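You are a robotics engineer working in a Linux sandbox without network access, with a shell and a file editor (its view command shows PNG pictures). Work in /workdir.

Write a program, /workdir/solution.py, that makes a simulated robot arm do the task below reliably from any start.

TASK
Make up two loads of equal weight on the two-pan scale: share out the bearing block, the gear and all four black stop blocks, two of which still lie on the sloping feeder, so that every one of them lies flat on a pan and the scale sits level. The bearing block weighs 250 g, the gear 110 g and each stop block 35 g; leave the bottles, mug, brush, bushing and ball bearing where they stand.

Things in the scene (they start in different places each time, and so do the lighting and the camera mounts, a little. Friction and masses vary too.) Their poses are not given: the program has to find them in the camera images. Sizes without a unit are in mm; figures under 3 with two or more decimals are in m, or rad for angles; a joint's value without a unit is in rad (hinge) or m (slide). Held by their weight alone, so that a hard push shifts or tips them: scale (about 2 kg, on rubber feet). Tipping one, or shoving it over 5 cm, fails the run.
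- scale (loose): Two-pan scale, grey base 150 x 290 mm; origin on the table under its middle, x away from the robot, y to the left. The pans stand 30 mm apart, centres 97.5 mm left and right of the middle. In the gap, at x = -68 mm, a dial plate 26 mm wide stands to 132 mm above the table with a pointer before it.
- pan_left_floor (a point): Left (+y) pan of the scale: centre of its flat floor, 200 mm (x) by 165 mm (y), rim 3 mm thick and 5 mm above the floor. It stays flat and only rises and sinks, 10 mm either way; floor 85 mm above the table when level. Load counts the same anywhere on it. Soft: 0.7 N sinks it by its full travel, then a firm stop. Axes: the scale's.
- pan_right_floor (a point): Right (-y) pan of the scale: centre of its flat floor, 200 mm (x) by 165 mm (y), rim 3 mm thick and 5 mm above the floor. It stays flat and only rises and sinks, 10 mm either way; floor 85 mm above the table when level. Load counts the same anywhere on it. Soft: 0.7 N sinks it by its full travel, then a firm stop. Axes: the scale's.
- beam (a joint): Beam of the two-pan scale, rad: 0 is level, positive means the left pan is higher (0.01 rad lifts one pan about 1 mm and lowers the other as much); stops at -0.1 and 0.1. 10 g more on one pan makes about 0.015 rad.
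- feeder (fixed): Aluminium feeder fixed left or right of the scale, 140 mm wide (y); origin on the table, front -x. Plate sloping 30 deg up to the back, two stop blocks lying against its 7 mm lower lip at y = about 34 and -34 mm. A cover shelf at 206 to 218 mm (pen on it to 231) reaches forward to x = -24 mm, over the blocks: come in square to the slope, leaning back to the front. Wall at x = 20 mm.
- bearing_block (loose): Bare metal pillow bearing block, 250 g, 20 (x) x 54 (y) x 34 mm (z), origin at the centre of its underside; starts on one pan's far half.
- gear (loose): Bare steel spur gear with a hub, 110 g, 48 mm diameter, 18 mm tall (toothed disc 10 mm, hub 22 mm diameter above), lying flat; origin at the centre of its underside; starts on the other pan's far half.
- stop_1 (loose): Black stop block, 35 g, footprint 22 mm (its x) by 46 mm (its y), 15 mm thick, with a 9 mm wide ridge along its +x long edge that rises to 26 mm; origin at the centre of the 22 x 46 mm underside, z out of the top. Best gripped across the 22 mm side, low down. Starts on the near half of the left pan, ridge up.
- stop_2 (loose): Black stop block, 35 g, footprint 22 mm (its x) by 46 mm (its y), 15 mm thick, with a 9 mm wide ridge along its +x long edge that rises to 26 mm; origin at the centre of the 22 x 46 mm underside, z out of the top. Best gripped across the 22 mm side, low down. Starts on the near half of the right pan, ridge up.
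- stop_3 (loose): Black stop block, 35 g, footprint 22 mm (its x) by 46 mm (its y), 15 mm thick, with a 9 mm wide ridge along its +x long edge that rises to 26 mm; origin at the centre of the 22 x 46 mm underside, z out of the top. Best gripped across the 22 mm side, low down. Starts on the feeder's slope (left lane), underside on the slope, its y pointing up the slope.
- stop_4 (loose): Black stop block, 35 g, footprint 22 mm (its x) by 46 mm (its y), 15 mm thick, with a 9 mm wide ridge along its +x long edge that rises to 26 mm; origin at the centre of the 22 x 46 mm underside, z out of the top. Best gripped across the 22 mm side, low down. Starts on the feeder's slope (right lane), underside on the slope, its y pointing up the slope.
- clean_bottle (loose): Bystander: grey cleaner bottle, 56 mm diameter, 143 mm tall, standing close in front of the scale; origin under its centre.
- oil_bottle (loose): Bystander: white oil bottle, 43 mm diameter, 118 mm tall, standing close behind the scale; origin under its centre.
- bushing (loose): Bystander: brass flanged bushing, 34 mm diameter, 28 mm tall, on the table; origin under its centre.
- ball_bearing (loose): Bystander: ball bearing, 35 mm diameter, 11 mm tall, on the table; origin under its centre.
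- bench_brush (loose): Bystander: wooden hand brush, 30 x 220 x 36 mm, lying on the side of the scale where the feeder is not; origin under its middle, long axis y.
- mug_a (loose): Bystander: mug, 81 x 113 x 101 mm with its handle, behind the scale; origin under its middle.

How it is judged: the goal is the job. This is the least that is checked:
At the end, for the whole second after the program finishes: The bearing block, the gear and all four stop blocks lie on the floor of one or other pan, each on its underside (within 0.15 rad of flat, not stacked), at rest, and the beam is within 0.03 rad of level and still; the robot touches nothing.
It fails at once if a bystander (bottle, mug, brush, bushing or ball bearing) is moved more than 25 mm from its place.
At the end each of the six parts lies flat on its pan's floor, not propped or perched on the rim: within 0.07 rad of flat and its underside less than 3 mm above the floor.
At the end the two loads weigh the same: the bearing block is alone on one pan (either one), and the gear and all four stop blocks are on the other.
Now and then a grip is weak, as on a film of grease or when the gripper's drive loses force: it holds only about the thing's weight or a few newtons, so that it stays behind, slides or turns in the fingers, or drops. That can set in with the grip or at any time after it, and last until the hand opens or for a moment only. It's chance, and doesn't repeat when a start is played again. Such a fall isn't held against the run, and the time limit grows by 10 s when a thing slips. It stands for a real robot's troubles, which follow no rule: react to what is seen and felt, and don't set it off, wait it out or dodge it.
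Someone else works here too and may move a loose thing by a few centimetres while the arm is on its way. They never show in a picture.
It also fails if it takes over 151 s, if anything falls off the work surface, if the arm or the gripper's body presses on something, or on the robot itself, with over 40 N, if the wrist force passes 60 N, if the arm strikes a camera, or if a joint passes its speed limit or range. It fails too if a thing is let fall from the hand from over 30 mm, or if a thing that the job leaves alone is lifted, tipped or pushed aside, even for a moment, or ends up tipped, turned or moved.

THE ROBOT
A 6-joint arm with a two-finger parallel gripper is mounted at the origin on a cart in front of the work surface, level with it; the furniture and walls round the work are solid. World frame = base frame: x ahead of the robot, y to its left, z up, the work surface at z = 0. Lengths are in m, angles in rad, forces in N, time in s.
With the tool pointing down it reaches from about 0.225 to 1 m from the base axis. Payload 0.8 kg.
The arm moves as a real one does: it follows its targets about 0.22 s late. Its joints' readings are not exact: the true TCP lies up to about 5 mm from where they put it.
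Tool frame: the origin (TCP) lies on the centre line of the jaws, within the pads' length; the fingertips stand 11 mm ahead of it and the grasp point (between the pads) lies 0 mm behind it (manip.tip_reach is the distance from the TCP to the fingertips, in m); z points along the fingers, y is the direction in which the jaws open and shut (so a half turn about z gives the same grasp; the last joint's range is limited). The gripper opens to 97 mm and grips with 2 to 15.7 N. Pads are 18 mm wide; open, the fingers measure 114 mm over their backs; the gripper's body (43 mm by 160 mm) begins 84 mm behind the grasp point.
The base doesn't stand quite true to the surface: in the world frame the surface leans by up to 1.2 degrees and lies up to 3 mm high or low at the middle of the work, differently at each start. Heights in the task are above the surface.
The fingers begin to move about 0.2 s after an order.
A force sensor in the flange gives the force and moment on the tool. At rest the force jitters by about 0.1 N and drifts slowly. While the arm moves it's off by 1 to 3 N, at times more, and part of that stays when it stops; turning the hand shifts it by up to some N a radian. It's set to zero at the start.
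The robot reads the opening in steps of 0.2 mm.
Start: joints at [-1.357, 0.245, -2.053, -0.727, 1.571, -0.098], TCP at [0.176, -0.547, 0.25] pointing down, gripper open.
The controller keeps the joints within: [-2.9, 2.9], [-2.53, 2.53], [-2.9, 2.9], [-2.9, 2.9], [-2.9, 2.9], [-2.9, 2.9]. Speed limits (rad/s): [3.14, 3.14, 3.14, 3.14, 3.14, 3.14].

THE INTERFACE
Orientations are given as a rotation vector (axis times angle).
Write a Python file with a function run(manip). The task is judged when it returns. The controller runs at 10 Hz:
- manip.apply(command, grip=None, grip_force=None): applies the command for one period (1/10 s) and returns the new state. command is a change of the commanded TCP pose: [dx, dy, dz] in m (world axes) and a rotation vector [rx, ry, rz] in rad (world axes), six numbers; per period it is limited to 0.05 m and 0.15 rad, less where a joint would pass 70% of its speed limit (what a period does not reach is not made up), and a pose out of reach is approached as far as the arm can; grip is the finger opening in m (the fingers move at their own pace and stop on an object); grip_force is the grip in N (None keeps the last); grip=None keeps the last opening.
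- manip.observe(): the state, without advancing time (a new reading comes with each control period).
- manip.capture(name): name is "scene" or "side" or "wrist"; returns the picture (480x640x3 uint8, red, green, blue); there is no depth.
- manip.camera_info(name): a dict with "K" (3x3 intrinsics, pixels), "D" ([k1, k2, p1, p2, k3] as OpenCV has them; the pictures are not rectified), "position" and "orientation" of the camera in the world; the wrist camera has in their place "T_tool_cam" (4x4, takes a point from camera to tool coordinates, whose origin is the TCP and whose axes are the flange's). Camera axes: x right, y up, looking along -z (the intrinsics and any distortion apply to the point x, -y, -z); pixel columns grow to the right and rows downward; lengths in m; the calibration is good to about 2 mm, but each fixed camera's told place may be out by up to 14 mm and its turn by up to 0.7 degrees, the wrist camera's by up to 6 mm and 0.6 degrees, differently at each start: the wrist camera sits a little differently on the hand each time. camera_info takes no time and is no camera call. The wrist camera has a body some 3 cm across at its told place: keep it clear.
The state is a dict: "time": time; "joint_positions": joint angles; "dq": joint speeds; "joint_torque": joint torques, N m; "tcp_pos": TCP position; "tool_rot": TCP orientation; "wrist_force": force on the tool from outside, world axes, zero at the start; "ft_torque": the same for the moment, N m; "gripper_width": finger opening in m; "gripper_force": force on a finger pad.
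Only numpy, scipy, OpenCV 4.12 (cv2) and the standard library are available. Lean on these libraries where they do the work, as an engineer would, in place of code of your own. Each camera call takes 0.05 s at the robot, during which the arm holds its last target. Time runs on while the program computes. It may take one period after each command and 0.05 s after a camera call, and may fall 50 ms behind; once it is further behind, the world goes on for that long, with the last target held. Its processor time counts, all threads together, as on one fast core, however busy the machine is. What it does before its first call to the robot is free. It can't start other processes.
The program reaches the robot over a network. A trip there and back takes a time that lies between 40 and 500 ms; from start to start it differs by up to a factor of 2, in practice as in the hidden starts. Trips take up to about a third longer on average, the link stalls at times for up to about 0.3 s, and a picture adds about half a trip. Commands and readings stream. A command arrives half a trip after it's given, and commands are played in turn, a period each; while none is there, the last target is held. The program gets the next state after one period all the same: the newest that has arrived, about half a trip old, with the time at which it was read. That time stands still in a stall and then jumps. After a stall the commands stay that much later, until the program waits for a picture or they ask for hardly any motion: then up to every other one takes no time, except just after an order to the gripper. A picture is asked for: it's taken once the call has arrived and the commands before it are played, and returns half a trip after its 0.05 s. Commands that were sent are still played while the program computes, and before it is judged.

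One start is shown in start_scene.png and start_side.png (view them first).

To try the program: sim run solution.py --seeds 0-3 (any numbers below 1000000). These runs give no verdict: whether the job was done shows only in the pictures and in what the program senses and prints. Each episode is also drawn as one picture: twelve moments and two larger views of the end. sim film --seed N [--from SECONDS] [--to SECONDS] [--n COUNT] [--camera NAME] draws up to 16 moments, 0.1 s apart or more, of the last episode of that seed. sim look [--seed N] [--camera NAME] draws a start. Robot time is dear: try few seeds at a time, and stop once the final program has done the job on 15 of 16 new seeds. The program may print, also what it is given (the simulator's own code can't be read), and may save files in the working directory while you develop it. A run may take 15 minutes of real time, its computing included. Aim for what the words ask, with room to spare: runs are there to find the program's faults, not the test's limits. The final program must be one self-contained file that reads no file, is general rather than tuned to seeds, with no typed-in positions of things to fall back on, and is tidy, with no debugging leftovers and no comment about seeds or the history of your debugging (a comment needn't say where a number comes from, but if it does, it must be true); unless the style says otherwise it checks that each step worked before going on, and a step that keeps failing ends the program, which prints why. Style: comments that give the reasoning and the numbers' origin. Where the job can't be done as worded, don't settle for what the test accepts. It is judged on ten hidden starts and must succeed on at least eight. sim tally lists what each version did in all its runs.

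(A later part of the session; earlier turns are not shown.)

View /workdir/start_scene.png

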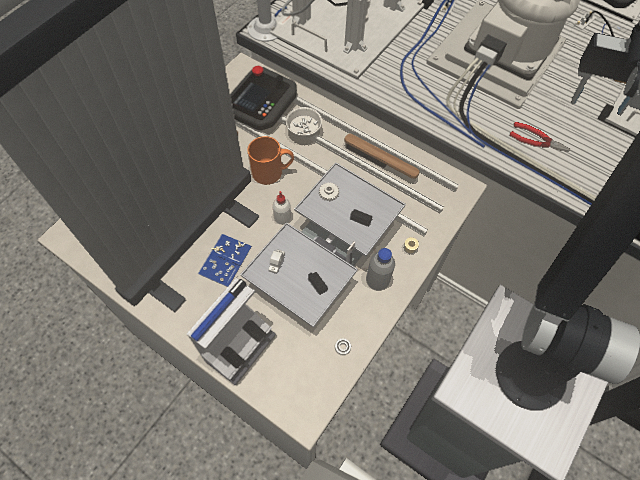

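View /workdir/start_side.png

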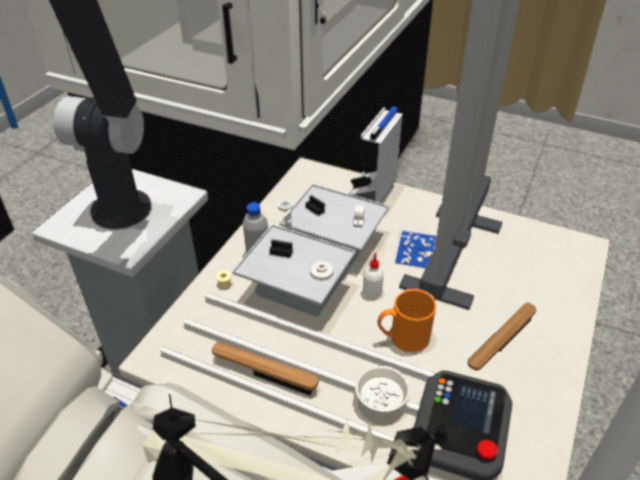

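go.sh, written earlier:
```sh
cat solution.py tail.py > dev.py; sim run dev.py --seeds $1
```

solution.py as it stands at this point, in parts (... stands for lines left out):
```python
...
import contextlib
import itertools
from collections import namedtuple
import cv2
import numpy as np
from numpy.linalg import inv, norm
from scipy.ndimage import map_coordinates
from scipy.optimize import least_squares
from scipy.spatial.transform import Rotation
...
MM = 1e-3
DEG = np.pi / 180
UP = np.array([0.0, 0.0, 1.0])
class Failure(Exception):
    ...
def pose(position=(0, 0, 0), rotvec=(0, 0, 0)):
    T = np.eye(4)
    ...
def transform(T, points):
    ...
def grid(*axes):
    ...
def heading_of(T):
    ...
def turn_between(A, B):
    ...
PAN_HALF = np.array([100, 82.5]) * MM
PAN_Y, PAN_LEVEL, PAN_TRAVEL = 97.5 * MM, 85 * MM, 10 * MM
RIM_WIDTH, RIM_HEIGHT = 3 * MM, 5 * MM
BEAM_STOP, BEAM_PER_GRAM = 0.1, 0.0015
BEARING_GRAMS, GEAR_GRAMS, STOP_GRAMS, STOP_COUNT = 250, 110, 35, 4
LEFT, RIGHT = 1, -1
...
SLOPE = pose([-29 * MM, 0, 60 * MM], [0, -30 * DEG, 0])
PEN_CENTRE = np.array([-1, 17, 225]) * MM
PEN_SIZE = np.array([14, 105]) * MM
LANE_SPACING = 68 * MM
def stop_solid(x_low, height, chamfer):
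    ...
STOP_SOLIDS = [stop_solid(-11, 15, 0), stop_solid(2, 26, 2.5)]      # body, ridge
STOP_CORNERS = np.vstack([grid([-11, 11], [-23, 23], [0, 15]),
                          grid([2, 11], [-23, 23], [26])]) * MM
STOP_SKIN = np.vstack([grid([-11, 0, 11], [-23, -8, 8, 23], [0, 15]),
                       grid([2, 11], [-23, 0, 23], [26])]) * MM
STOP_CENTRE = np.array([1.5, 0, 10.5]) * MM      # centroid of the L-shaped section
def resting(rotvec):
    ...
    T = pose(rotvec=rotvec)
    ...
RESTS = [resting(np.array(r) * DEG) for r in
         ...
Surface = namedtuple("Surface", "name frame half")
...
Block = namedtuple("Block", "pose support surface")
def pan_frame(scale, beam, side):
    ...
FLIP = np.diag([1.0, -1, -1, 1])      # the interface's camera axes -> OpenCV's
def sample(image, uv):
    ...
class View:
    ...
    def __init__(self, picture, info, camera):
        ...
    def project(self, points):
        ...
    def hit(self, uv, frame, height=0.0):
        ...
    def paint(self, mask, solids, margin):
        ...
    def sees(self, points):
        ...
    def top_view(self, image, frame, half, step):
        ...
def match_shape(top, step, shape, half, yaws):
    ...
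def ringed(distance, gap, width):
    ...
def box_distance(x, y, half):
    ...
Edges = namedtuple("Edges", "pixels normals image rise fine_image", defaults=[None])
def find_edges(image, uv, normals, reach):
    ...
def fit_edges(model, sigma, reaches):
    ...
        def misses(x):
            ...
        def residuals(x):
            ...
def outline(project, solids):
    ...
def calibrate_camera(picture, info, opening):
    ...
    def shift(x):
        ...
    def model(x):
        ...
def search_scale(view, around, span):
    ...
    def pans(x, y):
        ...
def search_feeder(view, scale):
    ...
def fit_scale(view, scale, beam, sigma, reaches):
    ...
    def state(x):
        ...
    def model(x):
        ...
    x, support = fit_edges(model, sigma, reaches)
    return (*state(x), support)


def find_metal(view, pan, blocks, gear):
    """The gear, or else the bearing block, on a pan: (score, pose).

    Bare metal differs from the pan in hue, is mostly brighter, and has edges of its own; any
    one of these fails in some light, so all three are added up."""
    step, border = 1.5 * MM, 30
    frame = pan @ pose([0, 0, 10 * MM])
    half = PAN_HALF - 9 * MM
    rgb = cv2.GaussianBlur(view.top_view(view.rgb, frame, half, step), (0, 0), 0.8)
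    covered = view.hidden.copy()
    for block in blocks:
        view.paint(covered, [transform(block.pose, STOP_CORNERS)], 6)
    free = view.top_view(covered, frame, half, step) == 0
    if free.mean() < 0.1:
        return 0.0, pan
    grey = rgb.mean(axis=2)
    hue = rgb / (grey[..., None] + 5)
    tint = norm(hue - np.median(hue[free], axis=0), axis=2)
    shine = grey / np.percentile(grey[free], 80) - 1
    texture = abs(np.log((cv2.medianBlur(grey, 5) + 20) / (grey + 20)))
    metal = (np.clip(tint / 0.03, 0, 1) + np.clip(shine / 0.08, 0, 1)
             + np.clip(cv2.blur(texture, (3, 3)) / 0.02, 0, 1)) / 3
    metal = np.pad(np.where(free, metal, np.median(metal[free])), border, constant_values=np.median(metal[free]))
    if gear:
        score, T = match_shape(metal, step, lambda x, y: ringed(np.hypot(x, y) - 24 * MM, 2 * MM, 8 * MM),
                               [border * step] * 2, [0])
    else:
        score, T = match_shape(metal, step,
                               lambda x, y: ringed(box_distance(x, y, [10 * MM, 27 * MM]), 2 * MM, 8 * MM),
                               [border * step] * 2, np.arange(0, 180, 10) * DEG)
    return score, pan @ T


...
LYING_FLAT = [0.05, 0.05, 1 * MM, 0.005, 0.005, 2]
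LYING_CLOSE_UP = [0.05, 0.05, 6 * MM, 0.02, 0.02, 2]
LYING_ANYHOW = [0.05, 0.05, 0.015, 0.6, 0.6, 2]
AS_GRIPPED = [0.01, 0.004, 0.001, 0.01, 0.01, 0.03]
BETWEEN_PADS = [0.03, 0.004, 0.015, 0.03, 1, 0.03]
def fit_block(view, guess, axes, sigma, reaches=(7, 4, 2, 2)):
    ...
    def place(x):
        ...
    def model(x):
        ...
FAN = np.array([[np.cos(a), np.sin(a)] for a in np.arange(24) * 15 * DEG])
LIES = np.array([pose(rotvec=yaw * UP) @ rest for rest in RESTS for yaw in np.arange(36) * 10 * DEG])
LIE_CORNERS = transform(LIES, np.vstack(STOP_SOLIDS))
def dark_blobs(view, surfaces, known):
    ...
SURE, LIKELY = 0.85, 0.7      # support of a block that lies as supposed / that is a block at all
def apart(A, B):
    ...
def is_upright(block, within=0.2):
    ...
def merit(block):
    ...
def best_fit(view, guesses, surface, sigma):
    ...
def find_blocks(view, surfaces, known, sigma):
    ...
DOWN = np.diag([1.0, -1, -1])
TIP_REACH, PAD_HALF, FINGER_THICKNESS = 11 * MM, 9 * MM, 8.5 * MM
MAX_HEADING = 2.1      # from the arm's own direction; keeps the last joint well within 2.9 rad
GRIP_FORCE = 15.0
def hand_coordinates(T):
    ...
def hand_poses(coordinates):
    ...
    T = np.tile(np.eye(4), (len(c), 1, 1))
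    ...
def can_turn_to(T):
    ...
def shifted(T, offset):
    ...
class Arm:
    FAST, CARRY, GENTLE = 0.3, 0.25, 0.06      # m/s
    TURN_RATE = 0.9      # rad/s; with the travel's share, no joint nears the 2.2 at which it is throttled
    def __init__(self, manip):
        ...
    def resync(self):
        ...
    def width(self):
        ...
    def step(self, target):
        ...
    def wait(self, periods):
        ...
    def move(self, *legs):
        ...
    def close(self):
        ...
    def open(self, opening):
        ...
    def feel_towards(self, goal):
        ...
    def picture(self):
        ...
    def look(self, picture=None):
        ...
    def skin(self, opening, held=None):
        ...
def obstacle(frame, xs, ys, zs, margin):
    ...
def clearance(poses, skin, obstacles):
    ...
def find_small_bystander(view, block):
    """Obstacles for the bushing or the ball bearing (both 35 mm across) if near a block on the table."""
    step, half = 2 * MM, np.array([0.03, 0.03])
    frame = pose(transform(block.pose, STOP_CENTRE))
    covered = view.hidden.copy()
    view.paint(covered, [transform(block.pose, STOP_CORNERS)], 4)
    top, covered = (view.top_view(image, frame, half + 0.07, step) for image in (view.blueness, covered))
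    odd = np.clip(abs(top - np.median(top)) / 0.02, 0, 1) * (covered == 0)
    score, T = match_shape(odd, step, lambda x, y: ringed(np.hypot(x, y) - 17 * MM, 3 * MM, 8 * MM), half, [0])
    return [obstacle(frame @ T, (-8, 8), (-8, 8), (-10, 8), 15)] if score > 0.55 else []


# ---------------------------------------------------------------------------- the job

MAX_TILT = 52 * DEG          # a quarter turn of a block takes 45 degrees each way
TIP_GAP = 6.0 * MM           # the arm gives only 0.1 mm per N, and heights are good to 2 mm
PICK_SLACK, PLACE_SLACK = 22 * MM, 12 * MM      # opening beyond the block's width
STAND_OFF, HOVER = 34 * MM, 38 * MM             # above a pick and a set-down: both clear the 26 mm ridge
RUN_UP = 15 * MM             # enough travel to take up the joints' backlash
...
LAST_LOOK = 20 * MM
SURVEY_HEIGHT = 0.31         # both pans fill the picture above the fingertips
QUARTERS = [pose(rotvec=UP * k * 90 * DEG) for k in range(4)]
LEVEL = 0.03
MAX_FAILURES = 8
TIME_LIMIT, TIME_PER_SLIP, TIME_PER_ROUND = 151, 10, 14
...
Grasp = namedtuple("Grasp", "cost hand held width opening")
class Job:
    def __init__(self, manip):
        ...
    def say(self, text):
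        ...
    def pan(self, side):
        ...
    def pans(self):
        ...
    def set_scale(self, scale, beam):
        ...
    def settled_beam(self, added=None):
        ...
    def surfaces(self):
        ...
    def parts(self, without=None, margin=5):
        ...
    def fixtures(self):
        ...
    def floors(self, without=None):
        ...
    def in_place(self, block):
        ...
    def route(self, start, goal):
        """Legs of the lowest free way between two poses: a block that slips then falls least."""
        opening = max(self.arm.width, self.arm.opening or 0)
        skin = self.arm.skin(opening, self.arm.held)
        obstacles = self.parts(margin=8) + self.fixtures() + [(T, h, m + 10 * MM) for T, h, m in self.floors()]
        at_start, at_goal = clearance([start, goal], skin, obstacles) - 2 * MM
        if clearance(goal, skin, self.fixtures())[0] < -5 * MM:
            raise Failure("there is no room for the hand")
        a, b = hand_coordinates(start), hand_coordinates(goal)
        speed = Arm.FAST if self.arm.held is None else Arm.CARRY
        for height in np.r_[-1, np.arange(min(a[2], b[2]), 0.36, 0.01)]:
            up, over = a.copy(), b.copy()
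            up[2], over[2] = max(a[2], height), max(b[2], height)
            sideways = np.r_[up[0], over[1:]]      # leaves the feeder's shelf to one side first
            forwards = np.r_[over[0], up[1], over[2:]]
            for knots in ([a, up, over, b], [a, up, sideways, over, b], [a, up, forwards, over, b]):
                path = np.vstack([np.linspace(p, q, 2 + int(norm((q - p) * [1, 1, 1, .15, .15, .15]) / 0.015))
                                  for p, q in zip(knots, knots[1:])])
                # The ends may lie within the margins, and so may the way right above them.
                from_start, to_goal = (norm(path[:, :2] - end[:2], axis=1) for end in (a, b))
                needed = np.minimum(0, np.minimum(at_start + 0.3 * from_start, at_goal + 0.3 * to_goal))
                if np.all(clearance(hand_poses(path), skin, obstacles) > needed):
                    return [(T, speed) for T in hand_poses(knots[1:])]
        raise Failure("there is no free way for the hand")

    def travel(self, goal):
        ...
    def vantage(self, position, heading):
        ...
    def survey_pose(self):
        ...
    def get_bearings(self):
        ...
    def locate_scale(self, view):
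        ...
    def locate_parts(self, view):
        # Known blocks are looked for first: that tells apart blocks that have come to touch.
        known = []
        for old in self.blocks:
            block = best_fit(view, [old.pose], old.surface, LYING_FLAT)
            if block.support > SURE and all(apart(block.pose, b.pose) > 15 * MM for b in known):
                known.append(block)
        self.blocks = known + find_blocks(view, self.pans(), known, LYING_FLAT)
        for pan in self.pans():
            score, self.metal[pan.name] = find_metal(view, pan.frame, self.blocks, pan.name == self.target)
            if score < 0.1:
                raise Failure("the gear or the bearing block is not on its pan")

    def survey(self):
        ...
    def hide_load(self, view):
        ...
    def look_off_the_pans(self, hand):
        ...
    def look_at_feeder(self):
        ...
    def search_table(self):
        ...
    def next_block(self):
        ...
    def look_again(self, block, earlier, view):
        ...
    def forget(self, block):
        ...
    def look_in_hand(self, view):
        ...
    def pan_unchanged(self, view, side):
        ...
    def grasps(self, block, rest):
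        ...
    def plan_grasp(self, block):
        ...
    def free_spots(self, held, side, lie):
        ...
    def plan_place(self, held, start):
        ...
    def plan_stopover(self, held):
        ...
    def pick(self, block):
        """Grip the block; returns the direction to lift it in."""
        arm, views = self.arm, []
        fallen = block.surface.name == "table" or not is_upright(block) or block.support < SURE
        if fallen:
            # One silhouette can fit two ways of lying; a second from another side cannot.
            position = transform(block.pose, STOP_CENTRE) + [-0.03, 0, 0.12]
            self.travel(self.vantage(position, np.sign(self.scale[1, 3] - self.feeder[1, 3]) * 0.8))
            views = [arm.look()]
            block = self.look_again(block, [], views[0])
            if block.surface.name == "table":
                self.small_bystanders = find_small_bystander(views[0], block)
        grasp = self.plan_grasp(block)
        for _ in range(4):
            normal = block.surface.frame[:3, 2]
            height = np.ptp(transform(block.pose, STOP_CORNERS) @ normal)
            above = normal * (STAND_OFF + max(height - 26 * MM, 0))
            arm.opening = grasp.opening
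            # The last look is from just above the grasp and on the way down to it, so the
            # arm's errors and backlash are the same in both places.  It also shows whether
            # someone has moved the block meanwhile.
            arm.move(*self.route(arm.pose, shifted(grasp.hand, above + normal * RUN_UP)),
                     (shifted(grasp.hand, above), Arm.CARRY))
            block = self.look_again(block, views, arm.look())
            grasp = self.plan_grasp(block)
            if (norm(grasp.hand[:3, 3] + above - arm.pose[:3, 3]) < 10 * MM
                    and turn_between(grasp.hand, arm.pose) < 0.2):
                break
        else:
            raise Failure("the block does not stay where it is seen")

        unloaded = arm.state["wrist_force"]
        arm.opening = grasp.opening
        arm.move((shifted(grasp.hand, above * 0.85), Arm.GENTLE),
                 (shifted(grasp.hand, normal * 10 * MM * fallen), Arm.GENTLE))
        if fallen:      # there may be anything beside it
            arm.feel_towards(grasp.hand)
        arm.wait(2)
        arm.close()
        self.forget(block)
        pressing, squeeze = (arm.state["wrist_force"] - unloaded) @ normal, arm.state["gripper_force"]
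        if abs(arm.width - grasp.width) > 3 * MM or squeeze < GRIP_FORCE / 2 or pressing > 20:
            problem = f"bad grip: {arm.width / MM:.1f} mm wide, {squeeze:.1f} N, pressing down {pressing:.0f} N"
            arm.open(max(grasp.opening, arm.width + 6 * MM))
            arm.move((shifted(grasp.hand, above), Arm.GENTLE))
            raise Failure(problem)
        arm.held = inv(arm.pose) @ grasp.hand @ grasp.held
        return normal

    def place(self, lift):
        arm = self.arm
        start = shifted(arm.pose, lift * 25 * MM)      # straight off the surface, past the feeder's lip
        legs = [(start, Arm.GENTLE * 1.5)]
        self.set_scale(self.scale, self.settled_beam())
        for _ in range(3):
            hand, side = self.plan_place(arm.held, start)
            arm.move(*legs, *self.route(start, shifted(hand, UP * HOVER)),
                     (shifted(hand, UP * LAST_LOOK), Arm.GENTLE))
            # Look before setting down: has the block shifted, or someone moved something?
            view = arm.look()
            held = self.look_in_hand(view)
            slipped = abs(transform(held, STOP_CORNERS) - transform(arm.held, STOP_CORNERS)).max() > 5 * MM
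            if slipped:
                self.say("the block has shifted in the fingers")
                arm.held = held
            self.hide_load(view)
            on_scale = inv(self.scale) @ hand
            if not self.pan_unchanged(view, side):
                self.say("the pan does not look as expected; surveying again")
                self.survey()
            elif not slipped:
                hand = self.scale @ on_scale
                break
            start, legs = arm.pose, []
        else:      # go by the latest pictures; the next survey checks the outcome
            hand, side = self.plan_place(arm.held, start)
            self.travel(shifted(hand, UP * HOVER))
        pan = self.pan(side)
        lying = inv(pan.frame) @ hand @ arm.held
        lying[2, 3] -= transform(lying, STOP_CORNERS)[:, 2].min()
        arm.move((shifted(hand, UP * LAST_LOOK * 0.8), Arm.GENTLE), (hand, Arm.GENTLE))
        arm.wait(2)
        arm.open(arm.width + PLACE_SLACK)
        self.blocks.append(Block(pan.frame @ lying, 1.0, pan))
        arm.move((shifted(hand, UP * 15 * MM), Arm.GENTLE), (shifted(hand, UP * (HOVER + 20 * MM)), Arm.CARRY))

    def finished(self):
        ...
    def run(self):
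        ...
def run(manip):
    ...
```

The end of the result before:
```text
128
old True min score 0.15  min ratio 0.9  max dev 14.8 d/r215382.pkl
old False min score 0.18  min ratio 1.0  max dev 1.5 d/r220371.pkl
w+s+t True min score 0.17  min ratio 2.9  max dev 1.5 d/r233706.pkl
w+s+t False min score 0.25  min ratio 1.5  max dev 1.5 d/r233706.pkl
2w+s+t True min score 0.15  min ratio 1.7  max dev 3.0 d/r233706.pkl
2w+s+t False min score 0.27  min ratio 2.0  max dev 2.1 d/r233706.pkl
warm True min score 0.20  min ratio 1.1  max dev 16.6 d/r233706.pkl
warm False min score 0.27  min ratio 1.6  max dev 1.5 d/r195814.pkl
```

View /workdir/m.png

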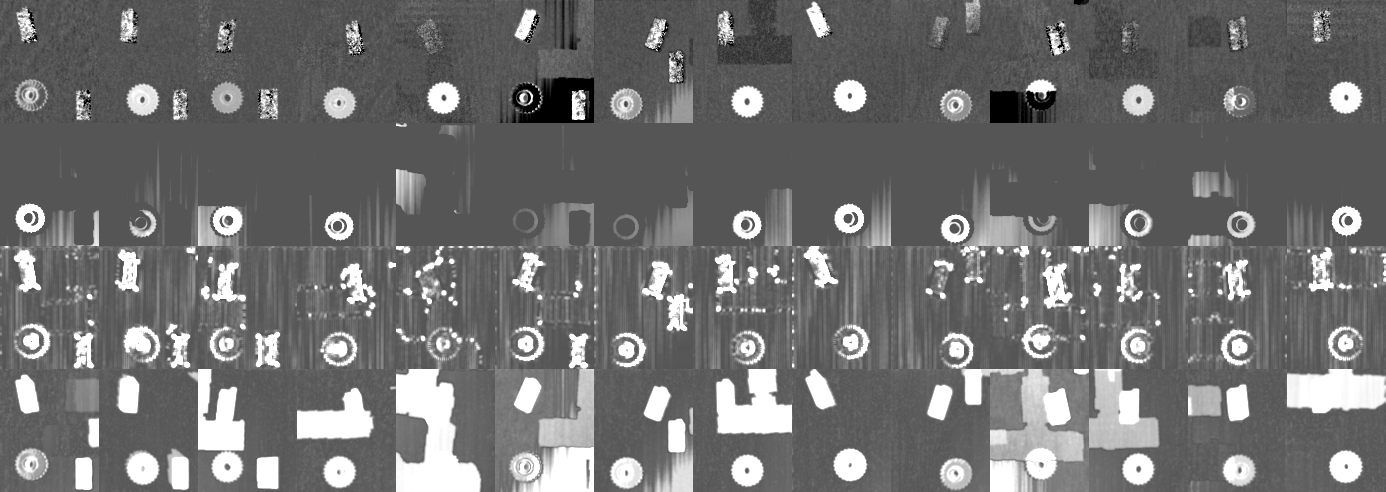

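```bash
cd /workdir; python3 - <<'E'
exec(open('ed.py').read())
between("    rgb = cv2.GaussianBlur(view.top_view(view.rgb","    if gear:\n",'''    covered = view.hidden.copy()
    for block in blocks:
        view.paint(covered, [transform(block.pose, STOP_CORNERS)], 6)
    covered, grey, blueness = (view.top_view(image, frame, half, step)
                               for image in (covered, view.grey, view.blueness))
    free = covered == 0
    if free.mean() < 0.1:
        return 0.0, pan
    grey = cv2.GaussianBlur(grey, (0, 0), 0.8)
    warmth = np.median(blueness[free]) - blueness
    shine = grey / np.percentile(grey[free], 80) - 1
    texture = cv2.blur(abs(np.log((cv2.medianBlur(grey, 5) + 20) / (grey + 20))), (3, 3))
    metal = (np.clip(warmth / 0.03, -0.5, 1) + np.clip(shine / 0.08, 0, 1) + np.clip(texture / 0.02, 0, 1)) / 3
    plain = np.median(metal[free])
    metal = np.pad(np.where(free, metal, plain), border, constant_values=plain)
''')
rep("Bare metal differs from the pan in hue, is mostly brighter, and has edges of its own; any\n    one of these fails in some light, so all three are added up.","Bare metal is warmer in hue than the pan, is brighter, and has fine edges of its own.\n    Each of these fails in some light or shadow, so all three are added up.")
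rep("if score < 0.1:","if score < 0.07:")
rep("opening = max(self.arm.width, self.arm.opening or 0)\n        skin = self.arm.skin(opening, self.arm.held)","skin = self.arm.skin(self.arm.opening or self.arm.width, self.arm.held)")
rep('''            block = self.look_again(block, views, arm.look())
''','''            before, block = block, self.look_again(block, views, arm.look())
            if not fallen and block.surface.name != "feeder" and apart(before.pose, block.pose) > 15 * MM:
                raise Failure("the block has been moved, and the scale may have been too")
''')
rep('''        arm.move((shifted(hand, UP * LAST_LOOK * 0.8), Arm.GENTLE), (hand, Arm.GENTLE))
''','''        firm = side != self.target
        arm.move((shifted(hand, UP * LAST_LOOK * 0.8), Arm.GENTLE), (shifted(hand, UP * 7 * MM * firm), Arm.GENTLE))
        if firm:
            arm.feel_towards(hand)
''')
save()
E
sh go.sh 15-22
```

```bash
cd /workdir; sed -n '/^# -* the arm/,$p' solution.py
```

```text
seed 15: ran (46.88 s, 3.55 s of it while the program computed)
  peaks (forces smoothed over 0.04 s; joint_speed as a share of its limit): {'wrist_N': 4.96, 'joint_speed': 0.45}
  printed:
       4.2 s  the gear is on the right pan
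       4.2 s  1 of 4 stop blocks in place, beam at -0.089 rad
      15.5 s  2 of 4 stop blocks in place, beam at -0.089 rad
      29.2 s  3 of 4 stop blocks in place, beam at -0.037 rad
      43.3 s  4 of 4 stop blocks in place, beam at +0.016 rad
      45.0 s  done
    d/r197253.pkl
seed 16: ran (50.59 s, 3.17 s of it while the program computed)
  peaks (forces smoothed over 0.04 s; joint_speed as a share of its limit): {'wrist_N': 3.94, 'joint_speed': 0.46}
  printed:
       4.7 s  the gear is on the right pan
       4.7 s  1 of 4 stop blocks in place, beam at -0.101 rad
      16.1 s  2 of 4 stop blocks in place, beam at -0.100 rad
      31.2 s  3 of 4 stop blocks in place, beam at -0.055 rad
      46.9 s  4 of 4 stop blocks in place, beam at -0.004 rad
      48.7 s  done
    d/r225025.pkl
seed 17: ran (48.3 s, 2.9 s of it while the program computed)
  peaks (forces smoothed over 0.04 s; joint_speed as a share of its limit): {'wrist_N': 3.6, 'joint_speed': 0.47}
  printed:
       4.4 s  the gear is on the right pan
       4.4 s  1 of 4 stop blocks in place, beam at -0.091 rad
      15.8 s  2 of 4 stop blocks in place, beam at -0.086 rad
      30.0 s  3 of 4 stop blocks in place, beam at -0.047 rad
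      44.7 s  4 of 4 stop blocks in place, beam at +0.007 rad
      46.5 s  done
    d/r229587.pkl
seed 18: ran (45.48 s, 2.93 s of it while the program computed)
  peaks (forces smoothed over 0.04 s; joint_speed as a share of its limit): {'wrist_N': 3.55, 'joint_speed': 0.44}
  printed:
       4.3 s  the gear is on the right pan
       4.3 s  1 of 4 stop blocks in place, beam at -0.093 rad
      15.6 s  2 of 4 stop blocks in place, beam at -0.092 rad
      28.3 s  3 of 4 stop blocks in place, beam at -0.044 rad
      42.0 s  4 of 4 stop blocks in place, beam at +0.008 rad
      43.6 s  done
    d/r210735.pkl
seed 19: ran (115.63 s, 6.75 s of it while the program computed)
  peaks (forces smoothed over 0.04 s; joint_speed as a share of its limit): {'wrist_N': 3.71, 'joint_speed': 0.55}
  printed:
       4.4 s  the gear is on the left pan
       4.4 s  1 of 4 stop blocks in place, beam at +0.105 rad
      15.7 s  2 of 4 stop blocks in place, beam at +0.096 rad
      30.8 s  3 of 4 stop blocks in place, beam at +0.046 rad
      39.5 s  a stop block is nowhere to be seen
      41.5 s  3 of 4 stop blocks in place, beam at +0.048 rad
      50.0 s  a stop block is nowhere to be seen
      52.1 s  3 of 4 stop blocks in place, beam at +0.047 rad
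      60.6 s  a stop block is nowhere to be seen
      62.6 s  3 of 4 stop blocks in place, beam at +0.048 rad
      71.2 s  a stop block is nowhere to be seen
      73.2 s  3 of 4 stop blocks in place, beam at +0.047 rad
      82.0 s  a stop block is nowhere to be seen
      84.0 s  3 of 4 stop blocks in place, beam at +0.047 rad
      92.8 s  a stop block is nowhere to be seen
      94.9 s  3 of 4 stop blocks in place, beam at +0.048 rad
     103.3 s  a stop block is nowhere to be seen
     105.4 s  3 of 4 stop blocks in place, beam at +0.047 rad
     113.9 s  a stop block is nowhere to be seen
     113.9 s  giving up: too many steps failed
    d/r212236.pkl
seed 20: ran (60.03 s, 3.77 s of it while the program computed)
  peaks (forces smoothed over 0.04 s; joint_speed as a share of its limit): {'wrist_N': 4.82, 'joint_speed': 0.4}
  printed:
       4.3 s  the gear is on the right pan
       4.3 s  1 of 4 stop blocks in place, beam at -0.099 rad
      10.6 s  the block slipped out of the fingers
      12.7 s  1 of 4 stop blocks in place, beam at -0.099 rad
      26.2 s  2 of 4 stop blocks in place, beam at -0.099 rad
      39.8 s  3 of 4 stop blocks in place, beam at -0.058 rad
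      50.2 s  the block has shifted in the fingers
      56.3 s  4 of 4 stop blocks in place, beam at -0.007 rad
      58.2 s  done
    d/r196458.pkl
seed 21: ran (56.13 s, 3.79 s of it while the program computed)
  peaks (forces smoothed over 0.04 s; joint_speed as a share of its limit): {'wrist_N': 4.31, 'joint_speed': 0.46}
  printed:
       4.4 s  the gear is on the left pan
       4.4 s  1 of 4 stop blocks in place, beam at +0.098 rad
      10.5 s  the block slipped out of the fingers
      12.2 s  1 of 4 stop blocks in place, beam at +0.098 rad
      23.2 s  2 of 4 stop blocks in place, beam at +0.094 rad
      37.9 s  3 of 4 stop blocks in place, beam at +0.042 rad
      52.7 s  4 of 4 stop blocks in place, beam at -0.007 rad
      54.3 s  done
    d/r237765.pkl
seed 22: ran (60.27 s, 3.29 s of it while the program computed)
  peaks (forces smoothed over 0.04 s; joint_speed as a share of its limit): {'wrist_N': 3.74, 'joint_speed': 0.44}
  printed:
       4.5 s  the gear is on the left pan
       4.5 s  1 of 4 stop blocks in place, beam at +0.091 rad
      16.4 s  2 of 4 stop blocks in place, beam at +0.092 rad
      30.8 s  3 of 4 stop blocks in place, beam at +0.045 rad
      39.1 s  bad grip: 22.0 mm wide, 6.3 N, pressing down 1 N
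      41.9 s  3 of 4 stop blocks in place, beam at +0.046 rad
      56.6 s  4 of 4 stop blocks in place, beam at -0.005 rad
      58.4 s  done
    d/r208218.pkl
8 run
```

```text
# ---------------------------------------------------------------------------- the arm

DOWN = np.diag([1.0, -1, -1])
TIP_REACH, PAD_HALF, FINGER_THICKNESS = 11 * MM, 9 * MM, 8.5 * MM
MAX_HEADING = 2.1      # from the arm's own direction; keeps the last joint well within 2.9 rad
GRIP_FORCE = 15.0


def hand_coordinates(T):
    """Position, heading and tilt (2) of the hand.  Straight lines in these coordinates
    never swing the last joint through its limit."""
    axis = np.cross(-UP, T[:3, 2])
    tilt = axis / max(norm(axis), 1e-9) * np.arccos(np.clip(-T[2, 2], -1, 1))
    return np.r_[T[:3, 3], heading_of(pose(rotvec=-tilt) @ T), tilt[:2]]


def hand_poses(coordinates):
    c = np.atleast_2d(coordinates)
    T = np.tile(np.eye(4), (len(c), 1, 1))
    turn = Rotation.from_rotvec(np.c_[c[:, 4:], np.zeros(len(c))]) * Rotation.from_rotvec(c[:, 3:4] * UP)
    T[:, :3, :3], T[:, :3, 3] = turn.as_matrix() @ DOWN, c[:, :3]
    return T


def can_turn_to(T):
    return abs(hand_coordinates(T)[3] - np.arctan2(T[1, 3], T[0, 3])) < MAX_HEADING


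def shifted(T, offset):
    return pose(offset) @ T


class Arm:
    FAST, CARRY, GENTLE = 0.3, 0.25, 0.06      # m/s
    TURN_RATE = 0.9      # rad/s; with the travel's share, no joint nears the 2.2 at which it is throttled

    def __init__(self, manip):
        self.manip = manip
        self.info = manip.camera_info("wrist")
        self.mount = self.info["T_tool_cam"] @ FLIP
        self.held = None      # the pose in the hand of the block that it carries
        self.slips = 0
        self.opening = None
        self.resync()

    def resync(self):
        """At rest, take the read pose as the commanded one, so that sag does not add up."""
        self.state = self.manip.observe()
        self.pose = pose(self.state["tcp_pos"], self.state["tool_rot"])

    @property
    def width(self):
        return self.state["gripper_width"]

    def step(self, target):
        turn = Rotation.from_matrix(target[:3, :3] @ self.pose[:3, :3].T).as_rotvec()
        self.state = self.manip.apply(np.r_[target[:3, 3] - self.pose[:3, 3], turn],
                                      grip=self.opening, grip_force=GRIP_FORCE)
        self.pose = target
        if self.held is not None and self.width < 5 * MM:      # even the ridge alone is 9 mm wide
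            self.held, self.slips = None, self.slips + 1
            self.move((shifted(self.pose, UP * 30 * MM), self.CARRY))      # off whatever lies below
            raise Failure("the block slipped out of the fingers")

    def wait(self, periods):
        for _ in range(periods):
            self.step(self.pose)

    def move(self, *legs):
        """Follow straight legs, each (pose, speed); a 0.3 s moving average rounds the corners."""
        knots, times = [hand_coordinates(self.pose)], [0.0]
        for target, speed in legs:
            knots.append(hand_coordinates(target))
            change = knots[-1] - knots[-2]
            times.append(times[-1] + max(norm(change[:3]) / speed, norm(change[3:]) / self.TURN_RATE, 1e-3))
        ticks = np.arange(-0.1, times[-1] + 0.3, 0.1)
        path = np.array([np.convolve(np.interp(ticks, times, k), np.ones(3) / 3, "valid")
                         for k in np.transpose(knots)]).T
        for target in hand_poses(path):
            self.step(target)

    def close(self):
        """Close the fingers and wait until they have stopped."""
        self.opening, start, widths = 0.0, self.width, {}
        for _ in range(30):
            self.wait(1)
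            widths[self.state["time"]] = self.width      # a stalled link repeats a reading
            recent = list(widths.values())[-2:]
            if len(recent) == 2 and np.ptp(recent) < 0.5 * MM and self.width < start - 2 * MM:
                return

    def open(self, opening):
        self.held, self.opening = None, opening
        self.wait(4)      # 0.2 s until the fingers start, then about 0.14 m/s

    def feel_towards(self, goal):
        """Creep to a pose, but back off from anything that is met.

        The force is known some 0.7 s late; at 4 mm/s it builds up to less than 30 N."""
        self.wait(5)
        way, unloaded = goal[:3, 3] - self.pose[:3, 3], self.state["wrist_force"]
        steps = max(int(norm(way) / (0.4 * MM)), 1)
        for k in range(steps + 7):
            self.step(shifted(self.pose, way / steps * (k < steps)))
            if (unloaded - self.state["wrist_force"]) @ way / norm(way) > 5:
                self.move((shifted(self.pose, -way / norm(way) * 4 * MM), Arm.GENTLE))
                return

    def picture(self):
        self.wait(4)      # the arm trails its target by 0.22 s
        picture = self.manip.capture("wrist")
        self.resync()
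        return picture

    def look(self, picture=None):
        """A wrist view with the fingers and their carriages masked out."""
        picture = self.picture() if picture is None else picture
        view = View(picture, self.info, self.pose @ self.mount)
        for side in (1, -1):
            inner = self.width / 2 / MM
            finger = np.vstack([grid([-9, 9], side * (inner + np.array([0, 8.5])), [11]),
                                grid([-11, 13], side * (inner + np.array([0, 14])), [-70])])
            carriage = grid([-18, 18], side * (inner + np.array([-8, 40])), [-68, -84])
            view.paint(view.hidden, [transform(self.pose, finger * MM), transform(self.pose, carriage * MM)], 3)
        return view

    def skin(self, opening, held=None):
        """Spheres (x, y, z, radius) in the tool frame that stand for the hand and its load."""
        half = opening / 2 / MM
        fingers = grid([-9, 0, 9], [-half - 8.5, -half, half, half + 8.5], [11, 1, -12, -30, -50], [0])
        carriages = grid([-18, 18], [-half - 35, -half, half, half + 35], [-68], [3])
        body = grid([-21.5, 21.5], np.linspace(-80, 80, 9), [-84, -110, -140], [3])
        wrist = grid([0], [0], [-180, -240, -300], [50])
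        spheres = [np.vstack([fingers, carriages, body, wrist]) * MM, [[*self.mount[:3, 3], 20 * MM]]]
        if held is not None:
            spheres.append(np.pad(transform(held, STOP_SKIN), [(0, 0), (0, 1)]))
        return np.vstack(spheres)


def obstacle(frame, xs, ys, zs, margin):
    """A box given in mm in a frame, to be kept margin mm away from."""
    bounds = np.array([xs, ys, zs]) * MM
    return inv(frame @ pose(bounds.mean(axis=1))), np.ptp(bounds, axis=1) / 2, margin * MM


def clearance(poses, skin, obstacles):
    """For each hand pose, the room left beyond the obstacles' margins."""
    poses = np.reshape(poses, (-1, 4, 4))
    room = np.full(len(poses), np.inf)
    for to_box, half, margin in obstacles:
        beyond = abs(transform(to_box @ poses, skin[:, :3])) - half
        distance = norm(np.maximum(beyond, 0), axis=2) + np.minimum(beyond.max(axis=2), 0)
        room = np.minimum(room, (distance - skin[:, 3]).min(axis=1) - margin)
    return room


def find_small_bystander(view, block):
    """Obstacles for the bushing or the ball bearing (both 35 mm across) if near a block on the table."""
    step, half = 2 * MM, np.array([0.03, 0.03])
    frame = pose(transform(block.pose, STOP_CENTRE))
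    covered = view.hidden.copy()
    view.paint(covered, [transform(block.pose, STOP_CORNERS)], 4)
    top, covered = (view.top_view(image, frame, half + 0.07, step) for image in (view.blueness, covered))
    odd = np.clip(abs(top - np.median(top)) / 0.02, 0, 1) * (covered == 0)
    score, T = match_shape(odd, step, lambda x, y: ringed(np.hypot(x, y) - 17 * MM, 3 * MM, 8 * MM), half, [0])
    return [obstacle(frame @ T, (-8, 8), (-8, 8), (-10, 8), 15)] if score > 0.55 else []


# ---------------------------------------------------------------------------- the job

MAX_TILT = 52 * DEG          # a quarter turn of a block takes 45 degrees each way
TIP_GAP = 6.0 * MM           # the arm gives only 0.1 mm per N, and heights are good to 2 mm
PICK_SLACK, PLACE_SLACK = 22 * MM, 12 * MM      # opening beyond the block's width
STAND_OFF, HOVER = 34 * MM, 38 * MM             # above a pick and a set-down: both clear the 26 mm ridge
RUN_UP = 15 * MM             # enough travel to take up the joints' backlash
# The last look before setting down is from this high.  A block that drops before it cannot be
# crushed, as the fingertips are still above its ridge; one that drops later stays between them.
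LAST_LOOK = 20 * MM
SURVEY_HEIGHT = 0.31         # both pans fill the picture above the fingertips
QUARTERS = [pose(rotvec=UP * k * 90 * DEG) for k in range(4)]
LEVEL = 0.03
MAX_FAILURES = 8
TIME_LIMIT, TIME_PER_SLIP, TIME_PER_ROUND = 151, 10, 14

# held is the block's pose in the hand; width is that of the block between the pads.
Grasp = namedtuple("Grasp", "cost hand held width opening")


class Job:
    def __init__(self, manip):
        self.arm = Arm(manip)
        self.scale = self.feeder = None
        self.beam = 0.0
        self.target = None        # the gear's side
        self.metal = {}           # side -> pose of the gear or the bearing block
        self.blocks = []          # the stop blocks on the pans
        self.elsewhere = []       # ... and those last seen on the feeder or the table
        self.feeder_fitted = False
        self.small_bystanders = []      # the bushing or ball bearing, if near a fallen block

    def say(self, text):
        print(f"{self.arm.state['time']:6.1f} s  {text}")

    # ------------------------------------------------------------------ the cell

    def pan(self, side):
        return Surface(side, pan_frame(self.scale, self.beam, side), PAN_HALF)

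    def pans(self):
        return [self.pan(LEFT), self.pan(RIGHT)]

    def set_scale(self, scale, beam):
        """Take a new pose of the scale; what lies on the pans goes along."""
        old = {side: inv(self.pan(side).frame) for side in self.metal}
        self.scale, self.beam = scale, beam
        moved = {side: self.pan(side).frame @ old[side] for side in old}
        self.metal = {side: moved[side] @ T for side, T in self.metal.items()}
        self.blocks = [Block(moved[b.surface.name] @ b.pose, b.support, self.pan(b.surface.name))
                       for b in self.blocks]

    def settled_beam(self, added=None):
        """The beam's angle under the present loads, with one more block on the side `added`."""
        sides = [b.surface.name for b in self.blocks] + [added]
        surplus = sides.count(self.target) - sides.count(-self.target)
        lighter = BEARING_GRAMS - GEAR_GRAMS - STOP_GRAMS * surplus
        return self.target * np.clip(lighter * BEAM_PER_GRAM, -BEAM_STOP, BEAM_STOP)

    def surfaces(self):
        """Everything a block may lie on, the upper ones first."""
        return [*self.pans(), Surface("feeder", self.feeder @ SLOPE, np.array([0.04, 0.07])),
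                Surface("table", self.scale, np.array([0.25, 0.42]))]

    def parts(self, without=None, margin=5):
        """The loose parts as obstacles."""
        boxes = [obstacle(b.pose, (-11, 11), (-23, 23), (0, 26), margin) for b in self.blocks + self.elsewhere
                 if b is not without]
        for side, T in self.metal.items():
            if side == self.target:      # a small box with a wide margin is nearly round
                boxes.append(obstacle(T, (-8, 8), (-8, 8), (-10, 4), 16 + margin))
            else:
                boxes.append(obstacle(T, (-10, 10), (-27, 27), (0, 34), 3 + margin))
        return boxes

    def fixtures(self):
        """What stands round the pans.  The bottles, the mug and the partition are not located:
        the hand keeps out of the strips in front of and behind the scale where they stand."""
        return [*self.small_bystanders,
                obstacle(self.scale, (-76, -62), (-13, 13), (0, 132), 8),          # dial
                obstacle(self.scale, (-200, -115), (-80, 80), (0, 143), 10),       # cleaner bottle
                obstacle(self.scale, (115, 300), (-200, 80), (0, 118), 10),        # oil bottle, mug
                obstacle(self.scale, (200, 400), (-500, 500), (0, 900), 0),        # partition
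                obstacle(self.feeder, (-24, 26), (-70, 70), (206, 231), 12),       # shelf and pen
                obstacle(self.feeder, (20, 26), (-70, 70), (0, 218), 10)]          # wall

    def floors(self, without=None):
        """The pans' rims and what the parts lie on, but for the surface named."""
        boxes = {"table": obstacle(self.scale, (-500, 500), (-600, 600), (-50, 0), 0),
                 "base": obstacle(self.scale, (-75, 75), (-145, 145), (0, 60), 4),
                 "feeder": obstacle(self.feeder @ SLOPE, (-28, 52), (-70, 70), (-45, 0), 2)}
        for pan in self.pans():
            boxes[pan.name] = obstacle(pan.frame, (-100, 100), (-82.5, 82.5), (-12, 0), 2)
            for s in (1, -1):
                boxes[pan.name, "x", s] = obstacle(pan.frame, (97 * s, 100 * s), (-82.5, 82.5), (-8, 5), 2)
                boxes[pan.name, "y", s] = obstacle(pan.frame, (-100, 100), (79.5 * s, 82.5 * s), (-8, 5), 2)
        return [box for name, box in boxes.items() if name != without]

    def in_place(self, block):
        """Flat on the floor of the gear's pan, and on neither the rim nor another part?"""
        if block.surface.name != self.target or block.support < 0.75 or not is_upright(block, 0.07):
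            return False
        corners = transform(inv(self.pan(self.target).frame) @ block.pose, STOP_CORNERS)
        return (np.all(abs(corners[:, :2]) < PAN_HALF - RIM_WIDTH - 1 * MM)
                and clearance(block.pose, np.pad(STOP_SKIN, [(0, 0), (0, 1)]), self.parts(block, -2))[0] > 0)

    # ------------------------------------------------------------------ moving about

    def route(self, start, goal):
        """Legs of the lowest free way between two poses: a block that slips then falls least."""
        skin = self.arm.skin(self.arm.opening or self.arm.width, self.arm.held)
        obstacles = self.parts(margin=8) + self.fixtures() + [(T, h, m + 10 * MM) for T, h, m in self.floors()]
        at_start, at_goal = clearance([start, goal], skin, obstacles) - 2 * MM
        if clearance(goal, skin, self.fixtures())[0] < -5 * MM:
            raise Failure("there is no room for the hand")
        a, b = hand_coordinates(start), hand_coordinates(goal)
        speed = Arm.FAST if self.arm.held is None else Arm.CARRY
        for height in np.r_[-1, np.arange(min(a[2], b[2]), 0.36, 0.01)]:
            up, over = a.copy(), b.copy()
            up[2], over[2] = max(a[2], height), max(b[2], height)
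            sideways = np.r_[up[0], over[1:]]      # leaves the feeder's shelf to one side first
            forwards = np.r_[over[0], up[1], over[2:]]
            for knots in ([a, up, over, b], [a, up, sideways, over, b], [a, up, forwards, over, b]):
                path = np.vstack([np.linspace(p, q, 2 + int(norm((q - p) * [1, 1, 1, .15, .15, .15]) / 0.015))
                                  for p, q in zip(knots, knots[1:])])
< truncated lines 294-467 >
...se by, the arm's and the camera's errors of some
        5 mm are those that count for setting the block down."""
        # Sideways first: with all unknowns free at once, the fit can seize the wrong rim edge.
        scale, _, _ = fit_scale(view, self.scale, self.beam, [0.02, 0.02] + [1e-4] * 5, (20, 10))
        scale, beam, support = fit_scale(view, scale, self.beam,
                                         [0.02, 0.02, 0.005, 0.01, 0.01, 0.05, 0.005], (7, 4, 2))
        if support < 0.5 or norm(scale[:3, 3] - self.scale[:3, 3]) > 12 * MM:
            return False
        self.set_scale(scale, beam)
        for block in self.blocks:
            if block.surface.name == side and view.sees(transform(block.pose, STOP_SKIN)).mean() > 0.8:
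                now, support = fit_block(view, block.pose, block.surface.frame, LYING_CLOSE_UP, (12, 6, 3, 2))
                if support < 0.5 or apart(now, block.pose) > 8 * MM:
                    return False
        gear = self.metal[self.target]
        if side == self.target and view.sees(transform(gear, grid([-0.02, 0, 0.02], [-0.02, 0, 0.02], [0.01]))).all():
            _, now = find_metal(view, self.pan(side).frame, self.blocks, gear=True)
            return norm(now[:2, 3] - gear[:2, 3]) < 8 * MM
        return True

    # ------------------------------------------------------------------ planning

    def grasps(self, block, rest):
        """The Grasps after which the block can be set down in the given rest."""
        normal = block.surface.frame[:3, 2]
        centre = transform(block.pose, STOP_CENTRE)
        corners = transform(block.pose, STOP_CORNERS)
        tips = grid([-PAD_HALF, PAD_HALF], [0], [TIP_REACH])
        for axis, width in ((0, 22 * MM), (1, 46 * MM)):
            # The jaws stay parallel to the surface; squeezing straightens a block that leans.
            across = block.pose[:3, axis]
            if abs(across @ normal) > 0.5:
                continue
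            level = across - (across @ normal) * normal
            level /= norm(level)
            squeezed = pose(centre, np.cross(across, level)) @ pose(-centre) @ block.pose
            final_up = squeezed[:3, :3] @ rest[2, :3]      # the direction that will point up
            for jaws, lean, extra in itertools.product((level, -level), np.arange(-50, 51, 5) * DEG, (0, 3 * MM)):
                ahead = np.cross(jaws, -UP) / norm(np.cross(jaws, -UP))
                hand = pose(centre)
                hand[:3, :3] = np.c_[ahead, jaws, np.cross(ahead, jaws)]
                hand = hand @ pose(rotvec=[0, lean, 0])
                tilts = np.arccos(np.clip(-np.array([UP, normal, final_up]) @ hand[:3, 2], -1, 1))
                if tilts.max() > MAX_TILT or not can_turn_to(hand):
                    continue
                # Grip at the centroid, where a weak grip feels no moment, but with the
                # fingertips clear of the floor both where the block is set down and here.
                for up, points in ((final_up, transform(squeezed, STOP_CORNERS)), (normal, corners)):
                    low = (transform(hand, tips) @ up).min() - (points @ up).min()
                    hand = shifted(hand, up * max(TIP_GAP + extra - low, 0))
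                cost = np.sum(tilts[1:] ** 2) + 0.1 * abs(hand_coordinates(hand)[3]) + 0.3 * axis + 100 * extra
                yield Grasp(cost, hand, inv(hand) @ squeezed, width, width + PICK_SLACK)
                yield Grasp(cost + 0.2, hand, inv(hand) @ squeezed, width, width + PLACE_SLACK)

    def plan_grasp(self, block):
        """The best free grasp for setting the block upright or, failing that, on a side or end."""
        normal = block.surface.frame[:3, 2]
        for rests in (RESTS[:1], RESTS[1:5]):
            grasps = sorted((g for rest in rests for g in self.grasps(block, rest)), key=lambda g: g.cost)
            if not grasps:
                continue
            for margin in (5, 1):
                # The block itself tells best where its floor is, and the grasps allow for that.
                obstacles = self.parts(block, margin) + self.fixtures() + self.floors(block.surface.name)
                for grasp in grasps:
                    way_in = [shifted(grasp.hand, normal * d) for d in np.linspace(0, STAND_OFF + RUN_UP, 5)]
                    if clearance(way_in, self.arm.skin(grasp.opening), obstacles).min() > 0:
                        return grasp
        raise Failure("there is no room to grip the block")

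    def free_spots(self, held, side, lie):
        """Where on a pan the held block can be laid down as `lie`: (hand poses, room at each)."""
        # The gear's pan yields, so aim 2 mm below where it will settle; the other is on its stop.
        aim = -2 * MM if side == self.target else 2 * MM
        floor = pan_frame(self.scale, self.settled_beam(added=side), side) @ pose([0, 0, aim])
        hand = floor @ lie @ inv(held)
        if -hand[2, 2] < np.cos(MAX_TILT + 5 * DEG) or not can_turn_to(hand):
            return [], []
        # The block stays 9 mm from the rim, and the opened fingertips 3 mm.
        skin = self.arm.skin(self.arm.width + PLACE_SLACK, held)
        low = transform(lie @ inv(held), skin[:, :3])
        reach = np.maximum(abs(transform(lie, STOP_CORNERS)[:, :2]).max(axis=0) + 9 * MM,
                           abs(low[low[:, 2] < 12 * MM, :2]).max(axis=0) + 3 * MM)
        spots = grid(np.arange(-80, 81, 8), np.arange(-56, 57, 7)) * MM
        spots = spots[np.all(abs(spots) + reach < PAN_HALF - RIM_WIDTH, axis=1)]
        hands = np.array([floor @ pose([*spot, 0]) @ lie @ inv(held) for spot in spots])
        room = clearance(hands, skin, self.parts(margin=4))
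        hands, room = hands[room > 0], room[room > 0]
        free = np.minimum(*(clearance(shifted(hands, UP * h), skin, self.fixtures()) for h in (0, HOVER))) > 0
        return hands[free], room[free]

    def plan_place(self, held, start):
        """(hand pose, side) for setting the held block down upright on the gear's pan."""
        options = [(hand, room, hand_coordinates(hands[0])[3]) for quarter in QUARTERS
                   for hands, rooms in [self.free_spots(held, self.target, quarter @ RESTS[0])]
                   for hand, room in zip(hands, rooms)]
        if not options:
            return self.plan_stopover(held), -self.target
        hands, room, heading = map(np.array, zip(*options))
        # The share of all spots that each one would take away from the blocks still to come.
        corners = transform(inv(self.scale) @ hands @ held, STOP_CORNERS)[..., :2]
        low, high = corners.min(axis=1) - 8 * MM, corners.max(axis=1) + 8 * MM
        spoils = np.all((low[:, None] < high) & (low < high[:, None]), axis=2).mean(axis=1)
        to_come = max(STOP_COUNT - 1 - sum(b.surface.name == self.target for b in self.blocks), 0)
        # Prefer a short way, little turning, room round the fingers, and leaving spots free.
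        cost = (norm(hands[:, :2, 3] - start[:2, 3], axis=1) + 0.04 * abs(heading - hand_coordinates(start)[3])
                - 8 * np.minimum(room, 8 * MM) + 0.2 * spoils * to_come)
        for block in self.blocks:      # a fallen block needs room for a leaning hand
            if not self.in_place(block):
                cost += 3 * np.maximum(0.09 - norm(hands[:, :2, 3] - block.pose[:2, 3], axis=1), 0)
        return hands[np.argmin(cost)], self.target

    def plan_stopover(self, held):
        """A block that cannot be set upright in one go is laid on the other, emptier pan,
        where there is most room for the grasp that can do it."""
        pan = self.pan(-self.target)
        obstacles = self.parts() + self.fixtures() + self.floors(pan.name)
        options = []
        for rest, quarter in itertools.product(RESTS[1:5], QUARTERS):
            hands, room = (a[::3] for a in self.free_spots(held, pan.name, quarter @ rest))
            if len(hands):
                grasps = sorted(self.grasps(Block(hands[0] @ held, 1.0, pan), RESTS[0]), key=lambda g: g.cost)
                for grasp in grasps[:4]:
                    then = clearance(hands @ held @ inv(grasp.held), self.arm.skin(grasp.opening), obstacles)
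                    options += zip(np.minimum(room, then), hands)
        room, hand = max(options, key=lambda option: option[0], default=(0, None))
        if room <= 0:
            raise Failure("there is no free spot on the pans")
        return hand

    # ------------------------------------------------------------------ handling

    def pick(self, block):
        """Grip the block; returns the direction to lift it in."""
        arm, views = self.arm, []
        fallen = block.surface.name == "table" or not is_upright(block) or block.support < SURE
        if fallen:
            # One silhouette can fit two ways of lying; a second from another side cannot.
            position = transform(block.pose, STOP_CENTRE) + [-0.03, 0, 0.12]
            self.travel(self.vantage(position, np.sign(self.scale[1, 3] - self.feeder[1, 3]) * 0.8))
            views = [arm.look()]
            block = self.look_again(block, [], views[0])
            if block.surface.name == "table":
                self.small_bystanders = find_small_bystander(views[0], block)
        grasp = self.plan_grasp(block)
        for _ in range(4):
            normal = block.surface.frame[:3, 2]
            height = np.ptp(transform(block.pose, STOP_CORNERS) @ normal)
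            above = normal * (STAND_OFF + max(height - 26 * MM, 0))
            arm.opening = grasp.opening
            # The last look is from just above the grasp and on the way down to it, so the
            # arm's errors and backlash are the same in both places.  It also shows whether
            # someone has moved the block meanwhile.
            arm.move(*self.route(arm.pose, shifted(grasp.hand, above + normal * RUN_UP)),
                     (shifted(grasp.hand, above), Arm.CARRY))
            before, block = block, self.look_again(block, views, arm.look())
            if not fallen and block.surface.name != "feeder" and apart(before.pose, block.pose) > 15 * MM:
                raise Failure("the block has been moved, and the scale may have been too")
            grasp = self.plan_grasp(block)
            if (norm(grasp.hand[:3, 3] + above - arm.pose[:3, 3]) < 10 * MM
                    and turn_between(grasp.hand, arm.pose) < 0.2):
                break
        else:
            raise Failure("the block does not stay where it is seen")

        unloaded = arm.state["wrist_force"]
        arm.opening = grasp.opening
        arm.move((shifted(grasp.hand, above * 0.85), Arm.GENTLE),
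                 (shifted(grasp.hand, normal * 10 * MM * fallen), Arm.GENTLE))
        if fallen:      # there may be anything beside it
            arm.feel_towards(grasp.hand)
        arm.wait(2)
        arm.close()
        self.forget(block)
        pressing, squeeze = (arm.state["wrist_force"] - unloaded) @ normal, arm.state["gripper_force"]
        if abs(arm.width - grasp.width) > 3 * MM or squeeze < GRIP_FORCE / 2 or pressing > 20:
            problem = f"bad grip: {arm.width / MM:.1f} mm wide, {squeeze:.1f} N, pressing down {pressing:.0f} N"
            arm.open(max(grasp.opening, arm.width + 6 * MM))
            arm.move((shifted(grasp.hand, above), Arm.GENTLE))
            raise Failure(problem)
        arm.held = inv(arm.pose) @ grasp.hand @ grasp.held
        return normal

    def place(self, lift):
        arm = self.arm
        start = shifted(arm.pose, lift * 25 * MM)      # straight off the surface, past the feeder's lip
        legs = [(start, Arm.GENTLE * 1.5)]
        self.set_scale(self.scale, self.settled_beam())
        for _ in range(3):
            hand, side = self.plan_place(arm.held, start)
            arm.move(*legs, *self.route(start, shifted(hand, UP * HOVER)),
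                     (shifted(hand, UP * LAST_LOOK), Arm.GENTLE))
            # Look before setting down: has the block shifted, or someone moved something?
            view = arm.look()
            held = self.look_in_hand(view)
            slipped = abs(transform(held, STOP_CORNERS) - transform(arm.held, STOP_CORNERS)).max() > 5 * MM
            if slipped:
                self.say("the block has shifted in the fingers")
                arm.held = held
            self.hide_load(view)
            on_scale = inv(self.scale) @ hand
            if not self.pan_unchanged(view, side):
                self.say("the pan does not look as expected; surveying again")
                self.survey()
            elif not slipped:
                hand = self.scale @ on_scale
                break
            start, legs = arm.pose, []
        else:      # go by the latest pictures; the next survey checks the outcome
            hand, side = self.plan_place(arm.held, start)
            self.travel(shifted(hand, UP * HOVER))
        pan = self.pan(side)
        lying = inv(pan.frame) @ hand @ arm.held
        lying[2, 3] -= transform(lying, STOP_CORNERS)[:, 2].min()
        firm = side != self.target
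        arm.move((shifted(hand, UP * LAST_LOOK * 0.8), Arm.GENTLE), (shifted(hand, UP * 7 * MM * firm), Arm.GENTLE))
        if firm:
            arm.feel_towards(hand)
        arm.wait(2)
        arm.open(arm.width + PLACE_SLACK)
        self.blocks.append(Block(pan.frame @ lying, 1.0, pan))
        arm.move((shifted(hand, UP * 15 * MM), Arm.GENTLE), (shifted(hand, UP * (HOVER + 20 * MM)), Arm.CARRY))

    def finished(self):
        """Is everything in place?  If so, a second survey must show the beam level and still."""
        placed = sum(map(self.in_place, self.blocks))
        self.say(f"{placed} of {STOP_COUNT} stop blocks in place, beam at {self.beam:+.3f} rad")
        if placed < STOP_COUNT or self.arm.held is not None:
            return False
        before = self.beam
        self.survey()
        if abs(self.beam) > LEVEL or abs(self.beam - before) > LEVEL / 3:
            raise Failure(f"the beam is not level and still: {self.beam:+.3f} rad")
        return sum(map(self.in_place, self.blocks)) >= STOP_COUNT

    def run(self):
        self.get_bearings()
        rounds = failures = 0
        while failures < MAX_FAILURES:
            try:
                rounds += 1
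                if rounds > 1:
                    self.survey()
                if self.finished():
                    return
                if self.arm.state["time"] > TIME_LIMIT + TIME_PER_SLIP * self.arm.slips - TIME_PER_ROUND:
                    break
                self.place(self.pick(self.next_block()) if self.arm.held is None else UP)
            except Failure as failure:
                failures += 1
                self.say(failure)
        raise Failure("too many steps failed" if failures == MAX_FAILURES else "no time for another round")


def run(manip):
    job = Job(manip)
    try:
        job.run()
        job.say("done")
    except Failure as failure:
        job.say(f"giving up: {failure}")
```

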